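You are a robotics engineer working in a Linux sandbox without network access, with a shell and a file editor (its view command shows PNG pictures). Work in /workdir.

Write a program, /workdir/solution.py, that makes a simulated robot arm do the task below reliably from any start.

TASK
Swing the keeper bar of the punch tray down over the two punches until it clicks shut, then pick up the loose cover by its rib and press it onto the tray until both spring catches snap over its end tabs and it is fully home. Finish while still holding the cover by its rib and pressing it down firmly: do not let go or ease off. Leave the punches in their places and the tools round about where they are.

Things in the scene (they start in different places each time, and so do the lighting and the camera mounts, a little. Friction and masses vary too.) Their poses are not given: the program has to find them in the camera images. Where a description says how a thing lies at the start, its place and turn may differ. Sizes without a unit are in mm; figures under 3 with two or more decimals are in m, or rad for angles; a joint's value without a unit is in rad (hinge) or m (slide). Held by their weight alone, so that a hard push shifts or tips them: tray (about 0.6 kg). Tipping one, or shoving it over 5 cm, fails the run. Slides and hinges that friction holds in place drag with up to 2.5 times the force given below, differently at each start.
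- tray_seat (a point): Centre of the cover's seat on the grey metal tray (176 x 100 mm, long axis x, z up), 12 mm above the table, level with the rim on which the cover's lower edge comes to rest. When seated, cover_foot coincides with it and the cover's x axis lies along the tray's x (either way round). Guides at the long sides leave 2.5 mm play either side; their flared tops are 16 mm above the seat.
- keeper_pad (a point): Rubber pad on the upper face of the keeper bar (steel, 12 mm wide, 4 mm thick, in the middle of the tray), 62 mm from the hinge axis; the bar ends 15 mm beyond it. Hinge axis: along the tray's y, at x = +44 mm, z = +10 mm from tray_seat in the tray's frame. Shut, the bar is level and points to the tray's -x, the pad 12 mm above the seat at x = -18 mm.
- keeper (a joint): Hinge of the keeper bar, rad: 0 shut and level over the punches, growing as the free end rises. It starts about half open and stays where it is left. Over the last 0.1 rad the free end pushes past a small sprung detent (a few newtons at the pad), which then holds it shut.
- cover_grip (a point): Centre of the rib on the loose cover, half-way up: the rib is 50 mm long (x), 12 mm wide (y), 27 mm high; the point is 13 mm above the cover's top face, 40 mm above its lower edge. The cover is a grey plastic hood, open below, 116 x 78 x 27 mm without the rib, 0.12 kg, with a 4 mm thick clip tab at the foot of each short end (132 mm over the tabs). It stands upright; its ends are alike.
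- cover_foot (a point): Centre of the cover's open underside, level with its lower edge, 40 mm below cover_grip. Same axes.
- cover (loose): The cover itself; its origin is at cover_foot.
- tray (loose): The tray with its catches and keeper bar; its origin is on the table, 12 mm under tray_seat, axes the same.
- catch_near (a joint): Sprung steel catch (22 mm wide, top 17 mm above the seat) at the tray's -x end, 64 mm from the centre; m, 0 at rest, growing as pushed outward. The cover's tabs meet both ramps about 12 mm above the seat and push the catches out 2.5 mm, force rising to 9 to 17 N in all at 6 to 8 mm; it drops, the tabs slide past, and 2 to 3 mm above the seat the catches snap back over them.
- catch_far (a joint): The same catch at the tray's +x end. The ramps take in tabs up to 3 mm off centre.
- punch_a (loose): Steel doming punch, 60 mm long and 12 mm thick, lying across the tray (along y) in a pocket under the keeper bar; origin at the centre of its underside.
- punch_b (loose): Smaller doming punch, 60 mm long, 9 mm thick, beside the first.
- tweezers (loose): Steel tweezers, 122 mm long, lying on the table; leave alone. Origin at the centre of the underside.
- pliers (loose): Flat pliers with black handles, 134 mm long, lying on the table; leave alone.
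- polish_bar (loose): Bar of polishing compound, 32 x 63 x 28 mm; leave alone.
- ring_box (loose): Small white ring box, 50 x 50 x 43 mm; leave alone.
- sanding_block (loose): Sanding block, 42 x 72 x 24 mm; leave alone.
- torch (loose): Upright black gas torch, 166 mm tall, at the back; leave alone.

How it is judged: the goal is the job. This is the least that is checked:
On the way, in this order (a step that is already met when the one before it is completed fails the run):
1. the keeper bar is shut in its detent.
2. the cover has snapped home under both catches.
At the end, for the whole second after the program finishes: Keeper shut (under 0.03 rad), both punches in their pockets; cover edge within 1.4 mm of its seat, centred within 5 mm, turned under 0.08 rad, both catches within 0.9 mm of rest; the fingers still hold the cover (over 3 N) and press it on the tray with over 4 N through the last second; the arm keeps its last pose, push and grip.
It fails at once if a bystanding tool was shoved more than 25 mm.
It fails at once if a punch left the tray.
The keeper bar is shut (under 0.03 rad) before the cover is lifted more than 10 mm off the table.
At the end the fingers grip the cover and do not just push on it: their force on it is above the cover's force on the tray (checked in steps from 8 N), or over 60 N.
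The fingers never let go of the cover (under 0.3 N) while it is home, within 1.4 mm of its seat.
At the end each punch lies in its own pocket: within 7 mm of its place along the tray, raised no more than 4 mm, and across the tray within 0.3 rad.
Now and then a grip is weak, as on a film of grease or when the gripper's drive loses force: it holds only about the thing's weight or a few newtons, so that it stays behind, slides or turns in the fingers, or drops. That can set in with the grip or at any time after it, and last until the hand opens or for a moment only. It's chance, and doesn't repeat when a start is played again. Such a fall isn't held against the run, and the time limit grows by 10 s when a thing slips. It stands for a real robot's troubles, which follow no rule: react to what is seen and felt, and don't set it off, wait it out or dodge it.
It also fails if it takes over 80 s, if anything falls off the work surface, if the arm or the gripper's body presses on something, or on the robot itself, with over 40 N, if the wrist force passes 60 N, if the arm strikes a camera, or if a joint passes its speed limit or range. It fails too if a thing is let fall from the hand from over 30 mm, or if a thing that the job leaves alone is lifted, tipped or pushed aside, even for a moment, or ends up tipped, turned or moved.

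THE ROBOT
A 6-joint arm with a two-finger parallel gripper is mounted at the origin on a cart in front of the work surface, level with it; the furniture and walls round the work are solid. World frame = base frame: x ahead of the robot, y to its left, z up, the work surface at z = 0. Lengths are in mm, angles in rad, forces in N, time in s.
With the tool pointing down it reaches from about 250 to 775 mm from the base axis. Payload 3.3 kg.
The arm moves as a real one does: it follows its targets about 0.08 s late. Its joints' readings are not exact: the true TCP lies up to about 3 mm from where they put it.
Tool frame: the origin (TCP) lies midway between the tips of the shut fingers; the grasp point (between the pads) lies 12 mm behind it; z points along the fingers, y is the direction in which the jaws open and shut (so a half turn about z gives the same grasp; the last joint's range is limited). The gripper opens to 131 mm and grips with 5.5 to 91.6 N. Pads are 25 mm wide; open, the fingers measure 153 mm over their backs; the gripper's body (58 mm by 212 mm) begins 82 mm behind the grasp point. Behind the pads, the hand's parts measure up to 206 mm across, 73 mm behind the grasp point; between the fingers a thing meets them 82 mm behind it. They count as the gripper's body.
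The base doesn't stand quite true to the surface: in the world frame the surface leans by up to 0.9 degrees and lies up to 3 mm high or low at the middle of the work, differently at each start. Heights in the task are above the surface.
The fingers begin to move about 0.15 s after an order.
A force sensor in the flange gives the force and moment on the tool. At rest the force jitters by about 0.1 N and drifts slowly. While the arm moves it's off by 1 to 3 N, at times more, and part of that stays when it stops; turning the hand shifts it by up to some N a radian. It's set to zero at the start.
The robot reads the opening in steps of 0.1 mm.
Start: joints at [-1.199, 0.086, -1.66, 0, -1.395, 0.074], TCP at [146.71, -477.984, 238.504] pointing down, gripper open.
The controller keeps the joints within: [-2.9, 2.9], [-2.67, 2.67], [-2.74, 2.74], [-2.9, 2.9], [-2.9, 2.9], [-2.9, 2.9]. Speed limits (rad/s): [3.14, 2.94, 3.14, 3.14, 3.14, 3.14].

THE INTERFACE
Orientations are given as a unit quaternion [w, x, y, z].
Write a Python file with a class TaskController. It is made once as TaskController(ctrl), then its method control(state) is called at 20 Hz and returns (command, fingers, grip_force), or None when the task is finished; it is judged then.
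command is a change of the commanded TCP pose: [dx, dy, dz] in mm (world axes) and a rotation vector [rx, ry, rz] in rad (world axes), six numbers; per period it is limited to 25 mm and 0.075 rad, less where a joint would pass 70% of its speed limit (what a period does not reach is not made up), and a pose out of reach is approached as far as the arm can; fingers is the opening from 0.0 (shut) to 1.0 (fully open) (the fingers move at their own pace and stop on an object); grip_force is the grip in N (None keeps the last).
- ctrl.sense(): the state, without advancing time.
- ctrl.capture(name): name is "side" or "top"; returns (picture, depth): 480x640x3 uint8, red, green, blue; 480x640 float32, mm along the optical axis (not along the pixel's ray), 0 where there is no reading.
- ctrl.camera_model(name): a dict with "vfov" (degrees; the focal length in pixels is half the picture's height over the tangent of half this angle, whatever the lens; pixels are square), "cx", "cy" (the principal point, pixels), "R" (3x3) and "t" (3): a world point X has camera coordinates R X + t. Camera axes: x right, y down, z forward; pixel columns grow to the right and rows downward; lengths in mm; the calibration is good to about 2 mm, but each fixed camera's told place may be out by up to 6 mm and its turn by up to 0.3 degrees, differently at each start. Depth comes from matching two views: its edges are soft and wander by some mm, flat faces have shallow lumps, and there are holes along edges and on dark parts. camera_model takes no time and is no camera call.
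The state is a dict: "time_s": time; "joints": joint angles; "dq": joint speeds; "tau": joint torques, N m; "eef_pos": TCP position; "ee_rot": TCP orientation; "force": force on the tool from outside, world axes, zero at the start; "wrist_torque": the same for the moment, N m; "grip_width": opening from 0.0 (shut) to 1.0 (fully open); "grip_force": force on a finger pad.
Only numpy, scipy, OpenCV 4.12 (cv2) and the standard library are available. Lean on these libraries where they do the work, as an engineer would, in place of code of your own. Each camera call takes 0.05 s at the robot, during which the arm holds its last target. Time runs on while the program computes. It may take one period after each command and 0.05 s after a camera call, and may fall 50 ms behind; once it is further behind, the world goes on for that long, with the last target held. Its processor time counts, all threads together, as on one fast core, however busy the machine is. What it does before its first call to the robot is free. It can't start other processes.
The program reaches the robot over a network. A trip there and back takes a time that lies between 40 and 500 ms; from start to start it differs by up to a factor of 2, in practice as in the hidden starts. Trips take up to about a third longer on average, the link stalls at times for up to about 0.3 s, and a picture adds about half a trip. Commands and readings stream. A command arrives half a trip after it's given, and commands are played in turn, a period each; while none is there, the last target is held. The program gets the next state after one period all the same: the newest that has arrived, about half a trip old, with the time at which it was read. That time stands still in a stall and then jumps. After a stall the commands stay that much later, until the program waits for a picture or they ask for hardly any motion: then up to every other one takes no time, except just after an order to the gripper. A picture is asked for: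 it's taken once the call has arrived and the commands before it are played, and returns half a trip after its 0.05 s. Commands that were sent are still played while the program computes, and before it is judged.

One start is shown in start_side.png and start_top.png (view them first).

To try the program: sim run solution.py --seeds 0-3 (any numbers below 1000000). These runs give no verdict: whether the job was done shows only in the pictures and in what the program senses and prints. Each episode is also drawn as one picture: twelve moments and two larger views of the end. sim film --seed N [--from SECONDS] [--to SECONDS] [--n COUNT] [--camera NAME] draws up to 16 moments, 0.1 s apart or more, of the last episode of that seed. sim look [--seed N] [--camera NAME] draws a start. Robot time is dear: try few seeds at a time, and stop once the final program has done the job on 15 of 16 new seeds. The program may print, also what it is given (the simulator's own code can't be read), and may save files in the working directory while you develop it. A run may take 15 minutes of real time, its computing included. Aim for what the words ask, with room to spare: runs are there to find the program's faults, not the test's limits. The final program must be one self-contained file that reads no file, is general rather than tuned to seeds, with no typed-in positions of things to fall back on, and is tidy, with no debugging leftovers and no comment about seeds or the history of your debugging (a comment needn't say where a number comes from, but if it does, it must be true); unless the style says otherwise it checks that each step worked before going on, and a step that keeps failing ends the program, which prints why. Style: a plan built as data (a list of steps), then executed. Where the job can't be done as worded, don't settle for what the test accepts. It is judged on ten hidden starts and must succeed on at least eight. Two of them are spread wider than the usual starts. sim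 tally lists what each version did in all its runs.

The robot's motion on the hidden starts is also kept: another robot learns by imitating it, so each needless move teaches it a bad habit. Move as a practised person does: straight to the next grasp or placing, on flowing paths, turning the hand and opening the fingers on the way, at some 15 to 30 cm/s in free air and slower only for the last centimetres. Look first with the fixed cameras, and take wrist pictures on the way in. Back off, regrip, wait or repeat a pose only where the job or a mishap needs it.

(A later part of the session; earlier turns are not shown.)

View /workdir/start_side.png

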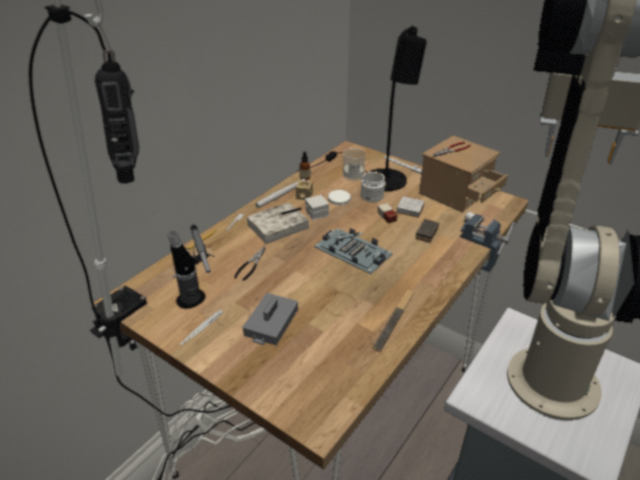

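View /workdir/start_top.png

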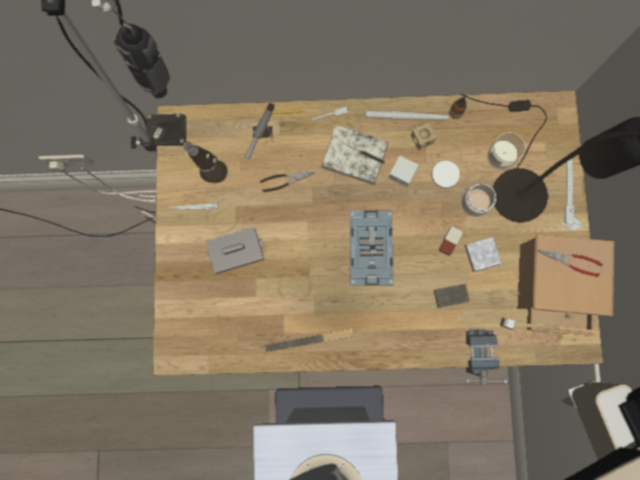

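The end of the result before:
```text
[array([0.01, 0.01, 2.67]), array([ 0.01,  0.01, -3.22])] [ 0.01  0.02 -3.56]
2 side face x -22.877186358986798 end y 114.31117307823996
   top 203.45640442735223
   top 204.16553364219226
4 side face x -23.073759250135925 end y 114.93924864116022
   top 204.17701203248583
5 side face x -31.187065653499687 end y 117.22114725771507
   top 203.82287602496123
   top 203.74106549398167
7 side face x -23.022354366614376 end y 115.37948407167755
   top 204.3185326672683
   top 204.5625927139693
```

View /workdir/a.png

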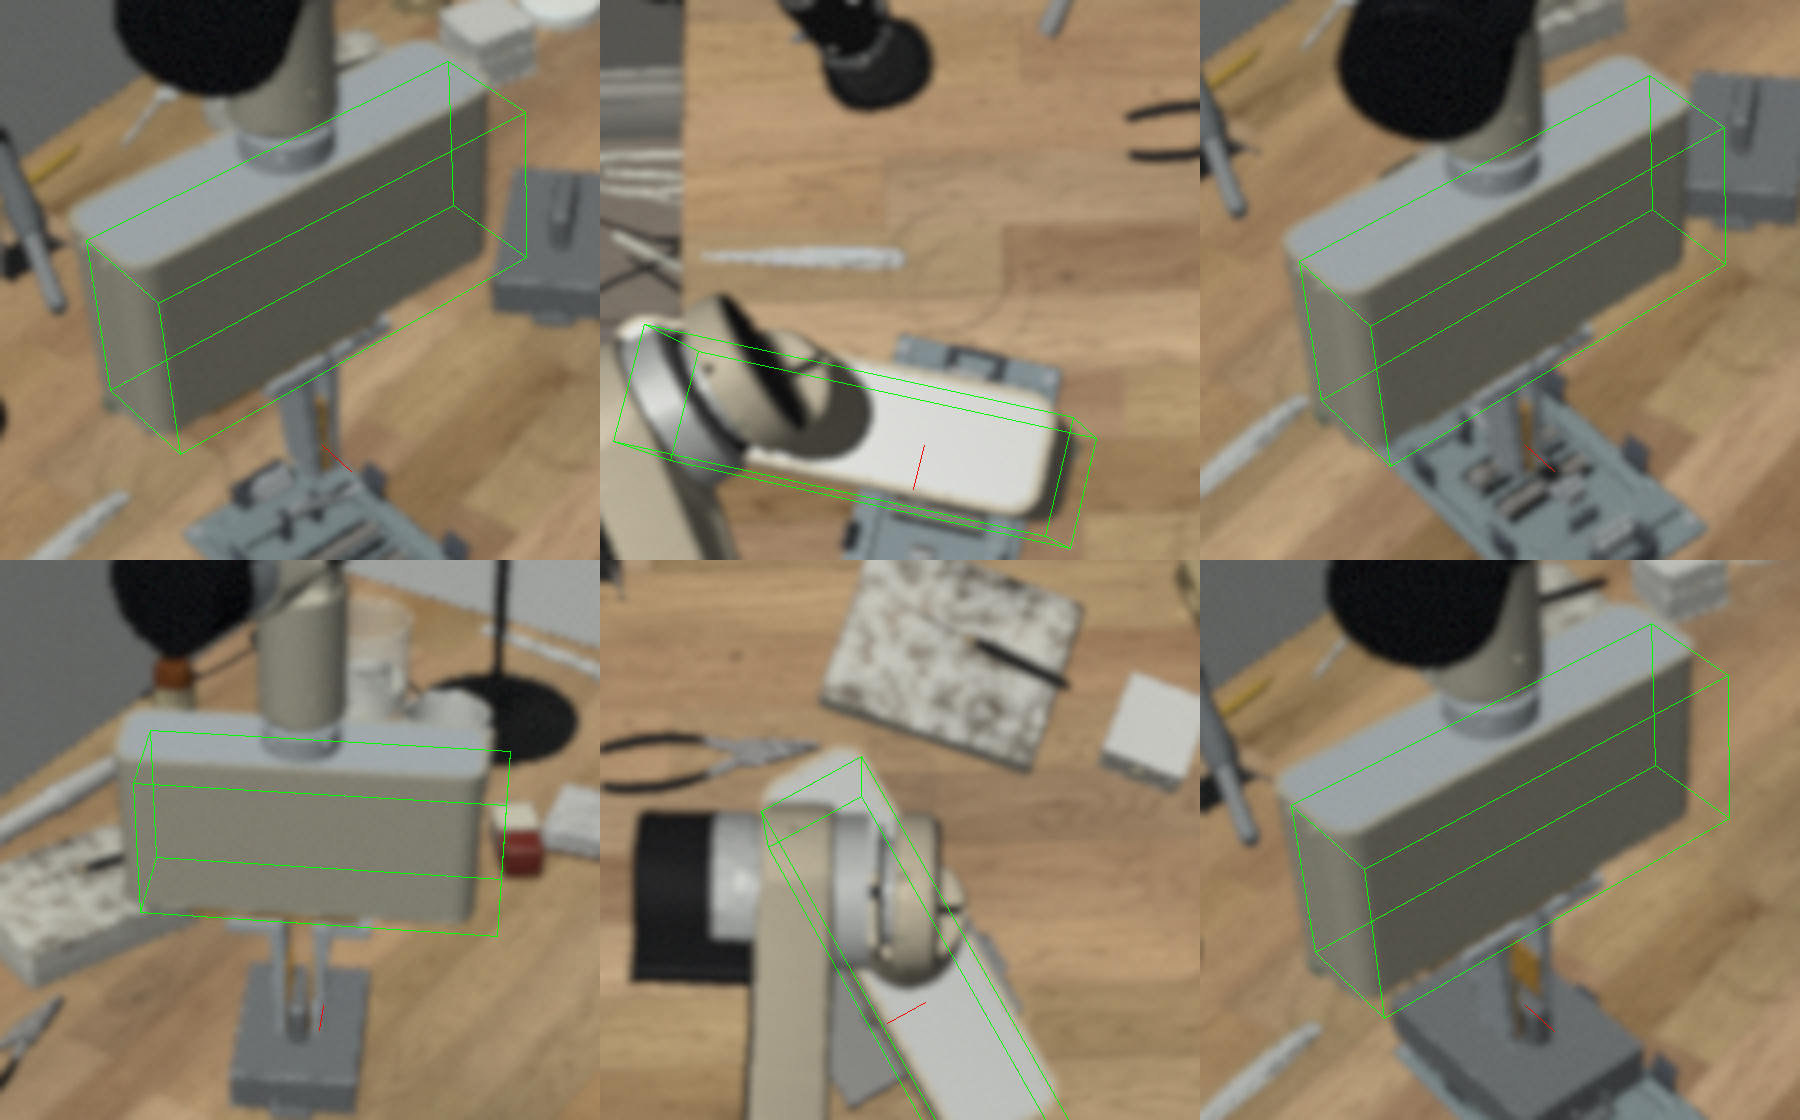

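```bash
cd /workdir; cat > solution.py <<'E'
"""Shut the punch tray's keeper bar, then press the cover home and keep holding it.

Lengths are in mm. Everything is planned in the bench frame: the table as the side camera
sees it, with z = 0 on its surface. A pose is [x, y, z, roll, pitch, yaw]. The hand's pose
is that of its fingertips, with z pointing up the fingers.
"""
import itertools
from collections import Counter, deque, namedtuple

import cv2
import numpy as np
from scipy import ndimage, optimize
from scipy.spatial.transform import Rotation

cv2.setNumThreads(1)


def box(x, y, z):
    return np.array([x, y, z], float).T


# Shapes, each in its own frame
PLATE = box((-88, 88), (-50, 50), (0, 4))
TRAY_PARTS = ([box((-69, 69), (-42, 42), (4, 12)), box((-35, 48), (-7, 7), (12, 90))]
              + [box((x - 10, x + 10), (y - 5, y + 5), (4, 28)) for x in (-35, 35) for y in (-45, 45)]
              + [box((x - 14, x + 14), (-18, 18), (4, 29)) for x in (-75, 75)])
HOOD = box((-58, 58), (-39, 39), (0, 27))
COVER_PARTS = [box((-25, 25), (-6, 6), (27, 54)),
               box((-66, -58), (-16, 16), (0, 6)), box((58, 66), (-16, 16), (0, 6))]
HAND_BODY = box((-29, 29), (-106, 106), (94, 203))
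HAND_PARTS = [box((-16, 16), (-30, 30), (0, 94)), box((-32, 32), (-109, 109), (88, 400))]
SEAT_Z, PAD_Z, TRAY_TOP_Z, HOOD_Z, RIB_Z = 12.0, 24.0, 29.0, 27.0, 54.0
HINGE_X, HINGE_Z = 44.0, 22.0
RIB_WIDTH, FINGER_HALF_WIDTH, FULL_OPENING = 12.0, 12.5, 131.0

# Where things are looked for, and the cell size of the height map
WORK_LOW, WORK_HIGH = np.array([240.0, -440.0]), np.array([840.0, 440.0])
WORK_MID = (WORK_LOW + WORK_HIGH) / 2
CELL = 4.0

# Motion
PERIOD = 0.05
FREE_SPEED, NEAR_SPEED, TOUCH_SPEED = 280.0, 70.0, 14.0
ACCELERATION, TURN_SPEED = 700.0, 1.3
WRIST_RANGE = 2.75
PUSH_RADIUS = 58.0              # distance from the hinge at which the fingers push the keeper
PUSH_OPENING, GRASP_OPENING = 5.0, 42.0
TIP_GAP = 1.0                   # between the fingertips and the hood when the rib is held
HOVER_Z = 48.0                  # height of the cover's foot when it is checked over the tray

# Forces, N
GRIP, FIRM_GRIP = 80.0, 45.0
KEEPER_PRESS, COVER_PRESS, FIRM_PRESS = 9.0, 24.0, 17.0

MAX_TRIES, TIME_LIMIT = 4, 76.0
UP = np.array([0.0, 0.0, 1.0])
FINGERS_DOWN = np.diag([1.0, -1.0, -1.0])


class Setback(Exception):
    """A step did not do what it should."""


class Slipped(Setback):
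    """The cover is still in the hand, but badly held."""


class Lost(Setback):
    """The cover is not in the hand."""


# ---------------------------------------------------------------- geometry

def wrap(angle):
    """The smallest turn that is the same as `angle` for a thing whose two ends are alike."""
    return (angle + np.pi / 2) % np.pi - np.pi / 2


def attitude(pose):
    return Rotation.from_euler("xyz", pose[3:]).as_matrix()


def make_pose(position, matrix):
    return np.r_[position, Rotation.from_matrix(matrix).as_euler("xyz")]


def place(pose, points):
    return np.asarray(points, float) @ attitude(pose).T + pose[:3]


def local(pose, points):
    return (points - pose[:3]) @ attitude(pose)


def relative(base, pose):
    """`pose` as seen from `base`."""
    return make_pose(local(base, pose[:3]), attitude(base).T @ attitude(pose))


def raised(pose, height):
    """`pose` moved along its own z axis."""
    return np.r_[place(pose, height * UP), pose[3:]]


def facing(pose, yaw):
    """`pose` or its half-turned twin, whichever is nearer to `yaw`."""
    aligned = yaw + wrap(pose[5] - yaw)
    return np.r_[pose[:3], pose[3:5] * np.cos(aligned - pose[5]), aligned]


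def table_frame(plane):
    """Rotation and offset from table to world coordinates, for a plane (x slope, y slope, height)."""
    rotation = Rotation.from_rotvec([plane[1], -plane[0], 0]).as_matrix()
    middle = np.append(WORK_MID, 0)
    return rotation, middle + plane[2] * UP - rotation @ middle


def fit_plane(points, centre, bands):
    """Robust (x slope, y slope, height at `centre`) of points, and which of them lie on it."""
    basis = np.c_[points[:, :2] - centre, np.ones(len(points))]
    plane = np.array([0, 0, np.median(points[:, 2])])
    for band in bands:
        on = abs(points[:, 2] - basis @ plane) < band
        plane = np.linalg.lstsq(basis[on], points[on, 2], rcond=None)[0]
    return plane, on


def box_distance(body, points, rounding=0.0):
    """Signed distance of points from the surface of a box."""
    beyond = abs(points - body.mean(0)) - (body[1] - body[0]) / 2 + rounding
    return np.linalg.norm(np.maximum(beyond, 0), axis=1) + np.minimum(beyond.max(1), 0) - rounding


def in_line_with(pose, boxes, eye, points):
    """Whether the line from `eye` through each point meets one of a thing's boxes."""
    eye, points = local(pose, eye), local(pose, points)
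    hit = np.zeros(len(points), bool)
    for low, high in boxes:
        ends = (np.array([low - 0.5, high + 0.5])[:, None] - eye) / (points - eye + 1e-9)
        hit |= ends.min(0).max(1) < ends.max(0).min(1)
    return hit


def box_edges(body, eye):
    """Points on the edges of a box that `eye` sees, their directions, and which lie on its outline."""
    seen = np.array([eye < body[0], eye > body[1]])
    points, directions, outline = [], [], []
    for along, i, j in ((0, 1, 2), (1, 0, 2), (2, 0, 1)):
        for side_i, side_j in itertools.product((0, 1), repeat=2):
            faces = int(seen[side_i, i]) + int(seen[side_j, j])
            if faces == 0:
                continue
            for position in np.arange(body[0, along] + 6, body[1, along] - 5.9, 3.0):
                point = np.zeros(3)
                point[[along, i, j]] = position, body[side_i, i], body[side_j, j]
                points.append(point)
                directions.append(np.eye(3)[along])
                outline.append(faces == 1)
    return np.array(points), np.array(directions), np.array(outline)


# ---------------------------------------------------------------- vision

class Camera:
    """A fixed camera, referred to the table surface that its own depth picture shows."""

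    def __init__(self, model, depth):
        self.focal = depth.shape[0] / 2 / np.tan(np.radians(model["vfov"]) / 2)
        self.centre = np.array([model["cx"], model["cy"]])
        self.R, self.t = np.array(model["R"], float), np.array(model["t"], float)
        points = self.cloud(depth, stride=3)
        table = np.all(abs(points - np.append(WORK_MID, 0)) < (250, 380, 30), 1)
        self.plane, _ = fit_plane(points[table], WORK_MID, (12, 8, 6, 6, 6))
        rotation, offset = table_frame(self.plane)
        self.R, self.t = self.R @ rotation, self.R @ offset + self.t

    @property
    def eye(self):
        return -self.R.T @ self.t

    def move(self, shift):
        self.t = self.t - self.R @ shift

    def cloud(self, depth, stride=1):
        depth = depth[::stride, ::stride]
        rows, cols = np.nonzero(depth > 0)
        z = depth[rows, cols, None]
        xy = (np.c_[cols, rows] * stride - self.centre) / self.focal * z
        return (np.hstack([xy, z]) - self.t) @ self.R

    def project(self, points):
        seen = points @ self.R.T + self.t
        return self.focal * seen[..., :2] / seen[..., 2:] + self.centre


class View:
    """One picture in linear light, and its depth points over the work area."""

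    def __init__(self, camera, picture, depth):
        self.camera = camera
        self.picture = cv2.LUT(picture, np.linspace(0, 1, 256, dtype=np.float32) ** 2.2)
        points = camera.cloud(depth)
        inside = (points > np.append(WORK_LOW, -30)) & (points < np.append(WORK_HIGH, 350))
        self.points = points[inside.all(1)]

    def colours(self, pixels):
        pixels = pixels.astype(np.float32)
        return cv2.remap(self.picture, pixels[..., 0], pixels[..., 1], cv2.INTER_CUBIC)


def cells_of(points):
    return tuple(((points[:, :2] - WORK_LOW) // CELL).astype(int).T)


def cell_centres():
    """The table point under each cell of the height map."""
    x, y = (np.arange(low + CELL / 2, high, CELL) for low, high in zip(WORK_LOW, WORK_HIGH))
    return np.stack(np.meshgrid(x, y, [0.0], indexing="ij"), -1)[:, :, 0]


def height_map(points):
    points = points[points[:, 2] < 180]
    total, count = np.zeros((2,) + cell_centres().shape[:2], np.float32)
    np.add.at(total, cells_of(points), points[:, 2])
    np.add.at(count, cells_of(points), 1)
    return cv2.GaussianBlur(total, (0, 0), 0.6) / np.maximum(cv2.GaussianBlur(count, (0, 0), 0.6), 1e-3)


def footprint(pose, body, margin):
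    """The cells of the height map under a box."""
    return np.all(abs(local(pose, cell_centres())[..., :2]) < body[1, :2] + margin, -1)


def cover_relief(x, y):
    return HOOD_Z * ((x < 58) & (y < 39)) + 20 * ((x < 25) & (y < 6))


def tray_relief(x, y):
    return 5 * ((x < 88) & (y < 50)) + 7 * ((x < 70) & (y < 44))


def match_relief(heights, relief, half_size):
    """The level pose at which a symmetric relief best matches the height map."""
    reach = int(np.hypot(*half_size) / CELL) + 1
    a, b = np.mgrid[-reach:reach + 1, -reach:reach + 1] * CELL
    best, pose = np.inf, None
    for yaw in np.linspace(-np.pi / 2, np.pi / 2, 30, endpoint=False):
        x, y = abs(a * np.cos(yaw) + b * np.sin(yaw)), abs(b * np.cos(yaw) - a * np.sin(yaw))
        mask = ((x < half_size[0]) & (y < half_size[1])).astype(np.float32)
        model = mask * relief(x, y).astype(np.float32)
        error = (cv2.matchTemplate(heights ** 2, mask, cv2.TM_CCORR)
                 - 2 * cv2.matchTemplate(heights, model, cv2.TM_CCORR) + np.sum(model ** 2)) / mask.sum()
        least, _, (col, row), _ = cv2.minMaxLoc(error)
        if least < best:
            best, pose = least, np.r_[WORK_LOW + (np.array([row, col]) + reach + 0.5) * CELL, 0, 0, 0, yaw]
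    return pose


def fit_edges(view, guess, spread, points, directions, contrast, search):
    """Fit model edges to a picture. Returns the pose and the share of edge points that agree.

    `spread` is the doubt about each coordinate of `guess`; `contrast` turns the colour slope
    across an edge (outward) into an edge strength; `search` is how far to look, mm.
    """
    camera, pose = view.camera, guess.copy()
    if len(points) < 15:
        return pose, 0.0
    steps = np.arange(-16, 16.01, 0.125)

    def strengths():
        pixels = camera.project(place(pose, points))
        normals = (camera.project(place(pose, points + directions)) - pixels)[:, ::-1] * (1, -1)
        outward = np.sum(normals * (pixels - camera.project(pose[:3])), 1, keepdims=True)
        normals *= np.where(outward > 0, 1, -1) / np.linalg.norm(normals, axis=1, keepdims=True)
        profiles = view.colours(pixels[:, None] + steps[:, None] * normals[:, None])
        return pixels, normals, contrast(ndimage.gaussian_filter1d(profiles, 5, axis=1, order=1))

    pixels, normals, strength = strengths()
    grid = np.arange(-search, search + 0.1, 1.0)
    shifts = np.array(list(itertools.product(grid, grid, [0.0])))
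    moves = (camera.project(pose[:3] + shifts) - camera.project(pose[:3])) @ normals.T
    index = np.clip(np.searchsorted(steps, moves), 0, len(steps) - 1)
    votes = np.sqrt(np.maximum(strength, 0))[np.arange(len(points)), index].sum(1)
    pose[:3] += shifts[votes.argmax()]

    for reach in (3.0, 1.5):
        pixels, normals, strength = strengths()
        found = pixels + steps[np.where(abs(steps) <= reach, strength, -np.inf).argmax(1), None] * normals

        def misses(trial):
            return np.sum((camera.project(place(trial, points)) - found) * normals, 1)

        def residuals(trial):
            # Neighbouring edge points err together, so each counts for little against the guess.
            return np.r_[np.arctan(misses(trial) / 0.5) / 3, (trial - guess) / spread]

        pose = optimize.least_squares(residuals, pose, x_scale=(1, 1, 1, 0.02, 0.02, 0.02), max_nfev=15).x
    return pose, np.mean(abs(misses(pose)) < 0.7)


def fit_outline(view, guess, body, parts, hiding=()):
    """Fit a grey box that lies flat on the table by its outline against the wood."""
    eye = view.camera.eye
    points, directions, keep = box_edges(body, local(guess, eye))
    for pose, boxes in ((guess, parts), *hiding):
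        keep &= ~in_line_with(pose, boxes, eye, place(guess, points))
    if not keep.any():
        return guess, 0.0
    face = np.c_[points[keep, :2] * 0.88, np.full(keep.sum(), body[1, 2])]
    grey = np.median(view.colours(view.camera.project(place(guess, face))[None])[0], 0)
    warmth = np.array([1, 0, -grey[0] / grey[2]])
    return fit_edges(view, guess, np.array([20, 20, 1e-2, 1e-4, 1e-4, 0.2]),
                     points[keep], directions[keep], lambda slope: slope @ warmth, search=12)


def fit_cover(view, guess, hand, search):
    """Fit the cover anywhere near `guess`: its top face by depth, then its edges."""
    pose = guess.copy()
    for band in (22, 8):
        points = local(pose, view.points)
        x, y, z = abs(points - HOOD_Z * UP).T
        top = (x < 50) & (y < 32) & ((x > 32) | (y > 22)) & (z < band) & (view.points[:, 2] > 12)
        if top.sum() < 60:
            return pose, 0.0
        plane, _ = fit_plane(points[top], 0, (band, 8, 5, 5))
        tilt = attitude(pose) @ table_frame(plane)[0]
        pose = facing(make_pose(place(pose, plane[2] * UP) - HOOD_Z * tilt[:, 2], tilt), guess[5])
    # Depth is lumpy: where it roughly agrees with the guess, the guess is the better witness.
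    doubt = np.array([10, 10, 0.7, 0.03, 0.03, 0.03])
    agrees = abs(pose - guess) < (0, 0, 2.5, 0.08, 0.06, 0)
    pose = np.where(agrees, guess + (pose - guess) * (0, 0, 0.4, 0, 0, 0), pose)
    doubt[3:5] = np.where(agrees[3:5], 0.012, doubt[3:5])
    eye = view.camera.eye
    points, directions, _ = box_edges(HOOD, local(pose, eye))
    seen = place(pose, points)
    keep = ~in_line_with(pose, COVER_PARTS, eye, seen) & ~in_line_with(hand, HAND_PARTS, eye, seen)
    return fit_edges(view, pose, doubt, points[keep], directions[keep],
                     lambda slope: np.linalg.norm(slope, axis=2), search)


def find_fallen_cover(views, scenery, hand):
    """Rough pose of the cover, level or not, from what stands above the known scenery."""
    points = np.vstack([view.points for view in views])
    new = (points[:, 2] > np.maximum(scenery[cells_of(points)] + 6, 14)) & (points[:, 2] < hand[2] - 15)
    points = points[new]
    filled = np.zeros(scenery.shape, bool)
    filled[cells_of(points)] = True
    labels, count = ndimage.label(ndimage.binary_opening(ndimage.binary_closing(filled), np.ones((3, 3))))
    sizes = np.bincount(labels.ravel())[1:]
    if count == 0 or sizes.max() * CELL ** 2 < 4000:
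        raise Setback("the cover is not in sight")
    points = points[labels[cells_of(points)] == sizes.argmax() + 1]
    centre = points[:, :2].mean(0)
    plane, on = fit_plane(points, centre, (18, 12, 8, 6, 5, 4, 4, 4))
    frame = make_pose(np.append(centre, plane[2]), table_frame(plane)[0])
    middle, (length, width), angle = cv2.minAreaRect(local(frame, points[on])[:, :2].astype(np.float32))
    spin = Rotation.from_euler("z", np.radians(angle) + (np.pi / 2 if width > length else 0)).as_matrix()
    pose = make_pose(place(frame, [*middle, -HOOD_Z]), attitude(frame) @ spin)
    x, y, z = abs(local(pose, points)).T
    if np.sum((x < 30) & (y < 14) & (z > HOOD_Z + 14)) < 20:
        raise Setback("the cover does not lie with its rib up")
    return pose


def find_keeper(views, tray):
    """The tray's pose with the hinge at its +x end, and the keeper's angle."""
    angles = np.arange(0, 1.6, 0.02)
    points = np.vstack([view.points for view in views])
    best = (-1, tray, 0.0)
    for pose in (tray, facing(tray, tray[5] + np.pi)):
        bar = local(pose, points)
        bar = bar[(abs(bar[:, 0]) < 60) & (abs(bar[:, 1]) < 9) & (bar[:, 2] > TRAY_TOP_Z + 4)]
        out, up = HINGE_X - bar[:, :1], bar[:, 2:] - HINGE_Z
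        along = out * np.cos(angles) + up * np.sin(angles)
        off = up * np.cos(angles) - out * np.sin(angles) - 2
        votes = np.sum(np.exp(-(off / 4) ** 2) * (along > 15) * (along < 80), 0)
        if votes.max() > best[0]:
            best = votes.max(), pose, angles[votes.argmax()]
    return best[1:]


def sight_hand(view, hand):
    """How far the gripper's body stands in the depth picture from where it is thought to be."""
    points = local(hand, view.points)
    wrist = (np.hypot(points[:, 0], points[:, 1]) < 50) & (points[:, 2] > HAND_BODY[1, 2] - 15)
    points = points[(box_distance(HAND_BODY, points) < 22) & (points[:, 2] > HAND_BODY[0, 2] + 20) & ~wrist]
    if len(points) < 300:
        raise Setback("the side camera does not show the hand")
    shift = np.zeros(3)
    for loss in ("soft_l1", "cauchy"):
        shift = optimize.least_squares(lambda s: np.r_[box_distance(HAND_BODY, points - s, 6), s / 3],
                                       shift, loss=loss, f_scale=3).x
    return attitude(hand) @ shift


# ---------------------------------------------------------------- motion

Via = namedtuple("Via", "point speed blend", defaults=(FREE_SPEED, 0.0))


def trajectory(start, vias, angles, turn_margins, end_speed):
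    """One pose per period along straight legs with rounded corners.

    Each via gives the speed of the leg that leads to it and the size of its corner. The hand
    turns to `angles` on the way, except within `turn_margins` of the start and the end.
    """
    corners = np.array([start[:3]] + [via.point for via in vias])
    legs = np.diff(corners, axis=0)
    lengths = np.maximum(np.linalg.norm(legs, axis=1), 1e-6)
    u = np.linspace(0, 1, 21)[1:, None]
    path, limit = [corners[:1]], [[0.0]]
    for i, via in enumerate(vias):
        last = i == len(vias) - 1
        entry = path[-1][-1]
        blend = 0 if last else min(via.blend, np.linalg.norm(via.point - entry), 0.9 * lengths[i + 1])
        leave = via.point - legs[i] / lengths[i] * blend
        path.append(entry + u * (leave - entry))
        limit.append(np.full(len(u), via.speed))
        if blend > 0:
            join = via.point + legs[i + 1] / lengths[i + 1] * blend
            path.append((1 - u) ** 2 * leave + 2 * u * (1 - u) * via.point + u ** 2 * join)
            bend = np.linalg.norm(legs[i + 1] / lengths[i + 1] - legs[i] / lengths[i])
            limit.append(np.full(len(u), min(max(via.speed, vias[i + 1].speed),
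                                             np.sqrt(1.5 * ACCELERATION * blend / max(bend, 1e-3)))))
    path, limit = np.vstack(path), np.concatenate(limit)
    steps = np.maximum(np.linalg.norm(np.diff(path, axis=0), axis=1), 1e-4)
    distance = np.r_[0, np.cumsum(steps)]

    begin, end = turn_margins[0], distance[-1] - turn_margins[1]
    if end - begin < 0.2 * distance[-1]:
        begin, end = 0.4 * distance[-1], 0.6 * distance[-1]
    share = np.clip((distance - begin) / (end - begin), 0, 1)
    share = share - 0.5 * np.sin(2 * np.pi * share) / (2 * np.pi)
    turn = np.asarray(angles) - start[3:]
    turn_per_mm = np.linalg.norm(turn) * np.r_[0, np.diff(share) / steps]
    limit = np.minimum(limit, TURN_SPEED / np.maximum(turn_per_mm, 1e-9))
    limit[-1] = min(limit[-1], end_speed)

    apart = abs(distance[:, None] - distance)
    speed = np.sqrt(np.min(limit ** 2 + 2 * ACCELERATION * apart, axis=1))
    times = np.r_[0, np.cumsum(2 * steps / (speed[1:] + speed[:-1]))]
    ticks = np.linspace(0, times[-1], int(np.ceil(times[-1] / PERIOD)) + 1)[1:]
    poses = np.c_[path, start[3:] + share[:, None] * turn]
    return np.column_stack([np.interp(ticks, times, column) for column in poses.T])


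class Arm:
    """Streams bench-frame hand poses to the robot. Its moves are generators of commands."""

    def __init__(self):
        self.state = None
        self.opening, self.grip = FULL_OPENING, GRIP
        self.rotation, self.origin = np.eye(3), np.zeros(3)
        self.target = None
        self.tare = 0.0

    def set_frame(self, rotation, origin):
        self.rotation, self.origin = rotation, origin
        self.target = self.pose

    def correct(self, shift):
        """Note that the hand really is `shift` from where it was thought to be."""
        self.origin = self.origin - self.rotation @ shift
        self.target = self.target + np.r_[shift, 0, 0, 0]

    @property
    def pose(self):
        tool = Rotation.from_quat(self.state["ee_rot"], scalar_first=True).as_matrix()
        return make_pose(self.rotation.T @ (self.state["eef_pos"] - self.origin),
                         self.rotation.T @ tool @ FINGERS_DOWN)

    @property
    def width(self):
        return self.state["grip_width"] * FULL_OPENING

    @property
    def push(self):
        """How hard the hand presses down."""
        return self.state["force"][2] - self.tare

    def command(self, pose):
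        turn = Rotation.from_matrix(attitude(pose) @ attitude(self.target).T).as_rotvec()
        change = np.r_[self.rotation @ (pose[:3] - self.target[:3]), self.rotation @ turn]
        self.target = np.array(pose, float)
        return change, self.opening / FULL_OPENING, self.grip

    def hold(self, seconds, until=lambda: False):
        """Keep still until a condition holds, at most for `seconds`; returns whether it did."""
        for _ in range(round(seconds / PERIOD)):
            if until():
                return True
            yield self.command(self.target)
        return until()

    def glide(self, vias, angles, turn_margins=(0, 0), end_speed=0.0, watch=lambda: False):
        """Follow a path. If `watch` comes true, brake along it and return False."""
        poses = trajectory(self.target, vias, angles, turn_margins, end_speed)
        for pose in poses:
            if watch():
                step = pose - self.target
                for share in (0.7, 0.4, 0.15):
                    yield self.command(self.target + share * step)
                return False
            yield self.command(pose)
        return True

    def press(self, force, lead, lowest):
        """Sink until the hand presses with `force`; returns False if it gets to `lowest` first.

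        Readings come late, so the target never runs more than `lead` below the last reading.
        With the arm's springiness that bounds the force, even while the link stalls.
        """
        recent = deque(maxlen=4)
        for _ in range(round(10 / PERIOD)):
            height = self.pose[2]
            if self.push >= force:
                return True
            if height < lowest:
                break
            if not recent or self.state["time_s"] > recent[-1][0]:
                recent.append((self.state["time_s"], height))
                if self.push > force / 2 and recent[0][1] - height < 0.25:
                    lead += 0.06
            sink = np.clip(self.target[2] - (height - lead), 0, TOUCH_SPEED * PERIOD)
            yield self.command(self.target - np.r_[sink * UP, 0, 0, 0])
        return False


# ---------------------------------------------------------------- the job

class Job:
    """What is known about the scene, and the steps that the plan is made of."""

    def __init__(self, ctrl, arm):
        self.ctrl, self.arm = ctrl, arm
        self.cameras = {}
        self.tray = self.cover = self.scenery = None
        self.keeper_angle = None
        self.gap = TIP_GAP

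    def look(self, name):
        picture, depth = self.ctrl.capture(name)
        self.arm.state = self.ctrl.sense()
        if name not in self.cameras:
            self.cameras[name] = Camera(self.ctrl.camera_model(name), depth)
        return View(self.cameras[name], picture, depth)

    def over_tray(self, height):
        """A level pose above the tray's centre, turned the hand's way."""
        return raised(facing(self.tray, self.arm.target[5]), height)

    def refit_tray(self, view, hiding):
        pose, agreement = fit_outline(view, self.tray, PLATE, TRAY_PARTS, hiding)
        if agreement > 0.7:
            self.tray = pose

    def holds_rib(self):
        return abs(self.arm.width - RIB_WIDTH) < 3

    def grips_firmly(self):
        return self.holds_rib() and self.arm.state["grip_force"] > FIRM_GRIP

    def sits_on_tray(self):
        """Whether the cover is between the guides with its tabs in the catches' ramps."""
        offset = relative(self.over_tray(SEAT_Z), facing(self.cover, self.arm.target[5]))
        return np.all(abs(offset) < (3.5, 3.5, 16, 0.1, 0.1, 0.06))

    def survey(self):
        """Find the table, the tray, the keeper and the cover with both cameras."""
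        self.cameras.clear()
        views = top, side = self.look("top"), self.look("side")
        heights = height_map(top.points)
        cover = match_relief(heights, cover_relief, (70, 51))
        heights[footprint(cover, HOOD, 10)] = 0
        tray = match_relief(np.minimum(heights, 20), tray_relief, (100, 62))
        covers = [fit_outline(view, cover, HOOD, COVER_PARTS) for view in views]
        trays = [fit_outline(view, tray, PLATE, TRAY_PARTS, [(cover, [HOOD])]) for view in views]
        for name, fits in (("cover", covers), ("tray", trays)):
            if min(agreement for _, agreement in fits) < 0.6:
                raise Setback(f"the {name} was not found")

        # The side camera's frame is the bench frame; the robot's is guessed midway between both.
        apart = (trays[1][0] - trays[0][0])[:3] * (1, 1, 0)
        top.camera.move(apart)
        top.points += apart
        rotation, origin = table_frame((top.camera.plane + side.camera.plane) * (0.5, 0.5, 0.2))
        self.arm.set_frame(rotation, origin - apart / 2)
        self.cover = (covers[0][0] + np.r_[apart, 0, 0, 0] + covers[1][0]) / 2
        self.tray, self.keeper_angle = find_keeper(views, trays[1][0])

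        self.scenery = ndimage.maximum_filter(heights, 5)
        self.scenery[footprint(self.tray, PLATE, 4)] = TRAY_TOP_Z - 2
        yield self.arm.command(self.arm.target)

    def shut_keeper(self):
        """Swing the bar down with the fingertips and press it into its detent."""
        arm = self.arm

        def pushing_at(angle):
            return place(self.tray, [HINGE_X - PUSH_RADIUS * np.cos(angle) + FINGER_HALF_WIDTH, 0,
                                     PAD_Z + PUSH_RADIUS * np.sin(angle)])

        arm.opening = PUSH_OPENING
        swing = [pushing_at(angle) for angle in np.linspace(self.keeper_angle + 0.25, 0.1, 6)]
        vias = [Via(point, NEAR_SPEED, 5) for point in swing[1:-1]] + [Via(swing[-1], NEAR_SPEED / 2)]
        vias.insert(0, Via(swing[0], 2 * NEAR_SPEED, 5))
        if arm.target[2] > swing[0][2] + 45:
            vias.insert(0, Via(swing[0] + 45 * UP, FREE_SPEED, 80))
        yield from arm.glide(vias, [0, 0, wrap(self.tray[5])], (0, 90), TOUCH_SPEED)
        pressed = yield from arm.press(KEEPER_PRESS, 2.4, PAD_Z - 9)

        view = self.look("side")
        arm.correct(sight_hand(view, arm.pose))
        self.refit_tray(view, [(arm.pose, HAND_PARTS)])
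        x, y, z = local(self.tray, arm.pose[:3])
        z += 0.06 * max(arm.push, 0)    # the rubber pad gives under load
        if not (pressed and -20 < x < 18 and abs(y) < 12 and abs(z - PAD_Z) < 2.8):
            raise Setback(f"the fingers stopped at ({x:.0f}, {y:.0f}, {z:.0f}) mm, not on the shut keeper")
        arm.correct((PAD_Z - z) * UP)

    def back_off(self):
        """Rise straight up from the tray."""
        above = np.r_[self.arm.target[:2], PAD_Z + PUSH_RADIUS * np.sin(self.keeper_angle + 0.25) + 10]
        yield from self.arm.glide([Via(above)], self.arm.target[3:])

    def grasp_cover(self):
        """Come down over the rib, opening the fingers on the way, and close them on it."""
        arm = self.arm
        cover = facing(self.cover, self.over_tray(0)[5])
        bearing = np.arctan2(cover[1], cover[0])
        if abs(cover[5] - bearing) > WRIST_RANGE:
            cover = facing(cover, bearing)
        self.cover, self.gap = cover, TIP_GAP
        grasp, above = raised(cover, HOOD_Z + TIP_GAP), raised(cover, RIB_Z + 35)
        vias = [Via(raised(grasp, 14)[:3], 2 * NEAR_SPEED), Via(grasp[:3], NEAR_SPEED)]
        margins = (0, 0)
        if np.linalg.norm(local(grasp, arm.target[:3])[:2]) > 12:
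            vias.insert(0, Via(above[:3], FREE_SPEED, 32))
            margins = (12, 35)
            if arm.target[2] < RIB_Z + 15:
                vias.insert(0, Via(np.r_[arm.target[:2], above[2] - 5], FREE_SPEED, 45))

        def open_when_clear():
            if arm.target[2] > TRAY_TOP_Z + 15:
                arm.opening = GRASP_OPENING
            return False

        yield from arm.glide(vias, grasp[3:], margins, watch=open_when_clear)
        yield from self.close_fingers()

    def close_fingers(self):
        self.arm.opening = 0.0
        closed = lambda: self.grips_firmly() or self.arm.width < RIB_WIDTH - 3
        yield from self.arm.hold(2.0, lambda: self.arm.width < RIB_WIDTH + 3)
        yield from self.arm.hold(0.3, closed)
        if not self.holds_rib():
            raise Lost("the fingers did not close on the rib")
        if not self.grips_firmly():
            raise Slipped("the grip is weak")

    def open_fingers(self):
        arm = self.arm
        arm.opening = GRASP_OPENING
        if not (yield from arm.hold(2.0, lambda: arm.width > 2 * RIB_WIDTH)):
            raise Setback("the fingers do not open")

    def carry_cover(self):
        """Bring the cover over the tray, no higher than is needed to clear what lies between."""
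        arm = self.arm
        if self.sits_on_tray():
            return
        hover = self.over_tray(HOVER_Z + HOOD_Z + self.gap)
        route = np.linspace(arm.target[:3], hover[:3], 12)[:, None, None, :2]
        below = np.linalg.norm(cell_centres()[..., :2] - route, axis=-1).min(0) < 70
        height = max(hover[2] + 8, arm.target[2] + 20, min(self.scenery[below].max(), 80) + HOOD_Z + 20)
        vias = [Via(np.r_[arm.target[:2], height], FREE_SPEED, 30),
                Via(np.r_[hover[:2], height], FREE_SPEED, 25), Via(hover[:3])]
        if np.linalg.norm(hover[:2] - arm.target[:2]) < 15:
            vias = [Via(np.r_[arm.target[:2], max(hover[2] - 8, arm.target[2])], NEAR_SPEED, 8), Via(hover[:3])]
        yield from arm.glide(vias, hover[3:], (30, 5), watch=lambda: not self.holds_rib())
        if not self.holds_rib():
            raise Lost("the cover slipped out of the fingers")

    def sight_cover(self):
        """Measure the held cover and the tray in one picture; returns the cover's pose in the hand."""
        view = self.look("side")
        if not self.holds_rib():
            raise Lost("the cover slipped out of the fingers")
        hand = self.arm.pose
        cover, agreement = fit_cover(view, raised(hand, -HOOD_Z - self.gap), hand, search=10)
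        if agreement < 0.5:
            raise Setback("the picture does not show the cover in the hand")
        self.cover = cover
        self.refit_tray(view, [(hand, HAND_PARTS), (cover, [HOOD] + COVER_PARTS)])
        held = relative(hand, cover)
        self.gap = max(-held[2] - HOOD_Z, 0)
        return held

    def lower_cover(self):
        """Line the cover up with the tray and lower it to just above the catches."""
        arm = self.arm
        held = self.sight_cover()
        slipped = self.gap > 6 or abs(held[4]) > 0.05 or not self.grips_firmly()
        if not self.sits_on_tray():
            held[3:] *= (0, slipped, 0.5)
            foot = self.over_tray(TRAY_TOP_Z + (-1 if slipped else 2))
            turn = attitude(foot) @ attitude(held).T
            hand = make_pose(foot[:3] - turn @ held[:3], turn)
            lined_up = np.r_[hand[:2], max(hand[2] + 7, (hand[2] + arm.target[2]) / 2)]
            yield from arm.glide([Via(lined_up, NEAR_SPEED, 5), Via(hand[:3], NEAR_SPEED / 2)], hand[3:], (0, 6),
                                 0.0 if slipped else TOUCH_SPEED, watch=lambda: not self.holds_rib())
            self.cover = foot
        if not self.holds_rib():
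            raise Lost("the cover slipped out of the fingers")
        if slipped:
            raise Slipped("the cover has shifted in the fingers")

    def press_home(self):
        """Press the cover through the catches, and check that it is home and firmly held."""
        arm = self.arm
        lowest = SEAT_Z + HOOD_Z - 5
        for _ in range(MAX_TRIES):
            pressed = yield from arm.press(COVER_PRESS, 3.0, lowest)
            if not self.holds_rib():
                raise Lost("the cover slipped out of the fingers")
            if not pressed:
                raise Setback("the cover met no seat")
            if not self.grips_firmly():
                yield from self.renew_grip()
            self.sight_cover()
            if arm.push > FIRM_PRESS and self.grips_firmly():
                break
        else:
            raise Setback("the grip or the push keeps fading")
        x, y, z, _, _, yaw = relative(self.over_tray(SEAT_Z), self.cover)
        if z > 2.5 or np.hypot(x, y) > 5 or abs(yaw) > 0.08:
            raise Setback(f"the cover stopped at ({x:.1f}, {y:.1f}, {z:.1f}) mm from its seat")

    def renew_grip(self):
        """Clench the fingers afresh while their tips keep pressing on the hood."""
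        arm = self.arm
        arm.opening = RIB_WIDTH + 8
        yield from arm.hold(1.5, lambda: arm.width > RIB_WIDTH + 6)
        arm.opening = 0.0
        yield from arm.hold(1.5, self.grips_firmly)

    def unseat_cover(self):
        """Lift a jammed cover off the tray again, unless the catches hold it."""
        arm = self.arm
        above = np.r_[arm.target[:2], HOVER_Z + HOOD_Z + self.gap]
        first = np.r_[arm.target[:2], min(arm.pose[2] + 4, above[2])]
        yield from arm.glide([Via(first, TOUCH_SPEED)], arm.target[3:])
        yield from arm.hold(0.5)
        if arm.push > -4.5:
            yield from arm.glide([Via(above, NEAR_SPEED)], arm.target[3:])

    def take_fresh_hold(self):
        """Let the cover settle where it is, just over its support, and see how it lies."""
        yield from self.open_fingers()
        view = self.look("side")
        guess = self.over_tray(PAD_Z) if self.cover[2] > SEAT_Z else self.cover
        cover, agreement = fit_cover(view, guess, self.arm.pose, search=10)
        if agreement < 0.5:
            raise Lost("the cover is not where it was put down")
        self.cover = cover

    def find_cover(self):
        """Raise the empty hand and look where the cover has come to rest."""
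        arm = self.arm
        arm.opening = GRASP_OPENING
        yield from arm.glide([Via(np.r_[arm.target[:2], max(arm.target[2], 125)])], [0, 0, arm.target[5]], (20, 0))
        views = self.look("top"), self.look("side")
        rough = find_fallen_cover(views, self.scenery, arm.pose)
        if rough[2] < 4 and np.all(abs(rough[3:5]) < 0.08):
            rough[2:5] = 0
        cover, agreement = fit_cover(views[1], rough, arm.pose, search=8)
        self.cover = cover if agreement > 0.5 else rough


# ---------------------------------------------------------------- the plan

PLAN = ["survey", "shut_keeper", "grasp_cover", "carry_cover", "lower_cover", "press_home"]

# After a setback, these steps replace the rest of the plan.
FIT_COVER = PLAN[2:]
AFTER_LOSS = ["find_cover"] + FIT_COVER
AFTER_SLIP = ["take_fresh_hold"] + FIT_COVER
AFTER_SETBACK = {
    "survey": PLAN,
    "shut_keeper": ["back_off"] + PLAN[1:],
    "lower_cover": PLAN[4:],
    "press_home": ["unseat_cover"] + PLAN[4:],
    "take_fresh_hold": AFTER_SLIP,
    "find_cover": AFTER_LOSS,
}


class TaskController:
    def __init__(self, ctrl):
        self.arm = Arm()
        self.job = Job(ctrl, self.arm)
        self.commands = self.execute()

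    def control(self, state):
        self.arm.state = state
        if state["time_s"] > TIME_LIMIT:
            print("Stopped: out of time.")
            return None
        return next(self.commands, None)

    def execute(self):
        steps, failures = deque(PLAN), Counter()
        while steps:
            step = steps.popleft()
            try:
                yield from getattr(self.job, step)()
            except Setback as setback:
                failures[step] += 1
                if failures[step] >= MAX_TRIES:
                    print(f"Stopped: {step} keeps failing: {setback}.")
                    return
                print(f"{step}: {setback}.")
                remedy = {Lost: AFTER_LOSS, Slipped: AFTER_SLIP}.get(type(setback))
                steps = deque(remedy or AFTER_SETBACK[step])
        print("Done: the keeper is shut and the cover is home, gripped and pressed.")
E
cat > devtail.py <<'E'


import pickle, os
np.set_printoptions(precision=3, suppress=True, linewidth=200)
_TC = TaskController
FAULT = None
def _trace(name):
    f = globals()[name]
    def g(*a, **k):
        r = f(*a, **k); print('   ', name, r); return r
    globals()[name] = g
for _n in ('fit_cover', 'sight_hand', 'find_keeper', 'find_fallen_cover'): _trace(_n)
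class _Ctrl:
    def __init__(s, c, o): s.c, s.o = c, o
    def sense(s): return s.c.sense()
    def camera_model(s, n): return s.c.camera_model(n)
    def capture(s, n):
        x = s.c.capture(n); a = s.o.arm
        s.o.pics.append((s.o.tag, n, x, s.c.camera_model(n), s.c.sense(), a.rotation, a.origin)); return x
class TaskController(_TC):
    def __init__(s, c):
        s.log, s.pics, s.tag, s.mem = [], [], '', {}
        super().__init__(_Ctrl(c, s))
        for n in set(PLAN + ['back_off', 'unseat_cover', 'take_fresh_hold', 'find_cover']):
            def w(f=getattr(s.job, n), n=n):
                s.tag = n; t = s.arm.state['time_s']
                try: yield from f()
                finally: print(f"{n} {t:.1f}-{s.arm.state['time_s']:.1f} hand", s.arm.pose, 'push %.1f gap %.1f' % (s.arm.push, s.job.gap), 'tray', None if s.job.tray is None else s.job.tray[[0, 1, 5]])
            setattr(s.job, n, w)
    def control(s, st):
        r = super().control(st)
        if s.arm.target is not None: s.log.append((s.tag, s.arm.state, s.arm.target.copy(), s.arm.pose))
        if r is None:
            fn = 'data/r_%d_%d.pkl' % tuple(s.job.tray[:2].round(-1)) if s.job.tray is not None else 'data/r_fail.pkl'
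            pickle.dump((s.log, s.pics), open(fn, 'wb')); print(fn, 'grip', s.arm.state['grip_force'], 'cover', s.job.cover)
        elif FAULT: r = FAULT(s, r)
        return r
E
cat > t6.py <<'E'
from solution import *
import pickle,time
np.set_printoptions(precision=3,suppress=True,linewidth=200)
class C:
    def __init__(s,d): s.d=d
    def capture(s,n): return s.d[n][s.j]
    def sense(s): return s.d['st']
    def camera_model(s,n): return s.d[n+'_m']
for k in range(8):
  for j in (0,1):
    c=C(pickle.load(open(f'data/g{k}.pkl','rb')));c.j=j; J=Job(c,Arm()); t=time.time(); list(J.survey()); print(J.tray,J.cover,J.keeper_angle,time.time()-t)
log,pics,(T,Cc,Rw,ow)=pickle.load(open('data/e8.pkl','rb'))
cam=Camera(pics[1][3],pics[1][2][1]); a=Arm(); a.state=pics[4][4]; a.set_frame(Rw,ow)
for i in (2,4,5,7,9):
    a.state=pics[i][4]; v=View(cam,*pics[i][2]); s=sight_hand(v,a.pose); print(s)
    h=a.pose+np.r_[s,0,0,0]
    if i>4: t=time.time(); p,q=fit_cover(v,raised(h,-28),h,10); print(h,p,q,relative(h,p),time.time()-t)
E
python3 t6.py
```

```text
[577.25  108.391  -0.     -0.     -0.      0.136] [ 550.124 -157.789   -0.       0.      -0.       0.97 ] 0.68 0.23595380783081055
[577.271 108.338   0.     -0.      0.      0.135] [ 550.129 -157.874   -0.       0.      -0.       0.97 ] 0.62 0.19178271293640137
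[501.065 237.803  -0.      0.     -0.     -0.243] [556.714 -52.514  -0.     -0.      0.     -1.092] 0.7000000000000001 0.22237801551818848
[501.077 237.716  -0.      0.     -0.     -0.244] [556.766 -52.667  -0.     -0.      0.     -1.092] 0.72 0.21970295906066895
[531.473 212.413   0.      0.     -0.      0.256] [449.599 -76.2     0.      0.     -0.      1.457] 0.64 0.21008682250976562
[531.403 212.546  -0.      0.     -0.      0.258] [449.618 -76.195   0.      0.     -0.      1.458] 0.64 0.2071065902709961
[490.588  88.131  -0.      0.      0.     -0.251] [594.135 -74.711   0.      0.      0.     -0.069] 0.64 0.21135616302490234
[490.445  88.255  -0.      0.      0.     -0.251] [593.906 -74.426   0.      0.      0.     -0.069] 0.62 0.21146392822265625
[ 536.671 -182.918    0.       0.       0.       0.264] [602.749 217.807  -0.      0.      0.     -0.572] 0.62 0.23181772232055664
[ 536.428 -182.172   -0.      -0.       0.       0.267] [602.458 218.36   -0.      0.      0.     -0.573] 0.62 0.209306001663208
[469.777 114.379  -0.      0.      0.     -0.037] [ 495.844 -135.983   -0.      -0.       0.      -0.871] 0.78 0.2090599536895752
[469.639 114.606  -0.      0.      0.     -0.038] [ 495.719 -135.823    0.      -0.       0.      -0.87 ] 0.8 0.21358585357666016
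[522.713 226.514  -0.      0.      0.     -0.078] [563.028 -39.54   -0.     -0.      0.     -1.472] 0.8 0.239898681640625
[522.928 226.337  -0.      0.      0.     -0.078] [563.17  -39.684  -0.     -0.      0.     -1.471] 0.8 0.2374560832977295
[571.11  127.226  -0.      0.      0.     -0.182] [509.562 -23.889  -0.     -0.      0.     -1.13 ] 0.76 0.2082071304321289
[570.912 127.443  -0.      0.      0.     -0.182] [509.339 -23.763  -0.     -0.      0.     -1.131] 0.76 0.20442724227905273
[7.224 7.621 0.612]
[7.246 7.791 1.469]
[14.732 11.363  1.438]
[570.109 -44.015  29.148  -0.001  -0.     -1.093] [563.228 -45.401   0.834   0.001  -0.003  -1.084] 0.7870967741935484 [ -1.949  -6.73  -28.317   0.001  -0.002   0.008] 0.030162811279296875
[7.011 7.764 1.429]
[507.8   242.974  70.375   0.001  -0.002  -0.244] [509.893 244.781  42.343  -0.003  -0.002  -0.234] 0.8134328358208955 [  1.545   2.239 -28.036  -0.004  -0.001   0.01 ] 0.028864145278930664
[7.408 7.447 1.867]
[508.594 242.977  44.44    0.001  -0.003  -0.244] [509.821 245.028  16.467  -0.004  -0.004  -0.235] 0.9 [  0.616   2.25  -27.978  -0.005  -0.001   0.008] 0.028769969940185547
```

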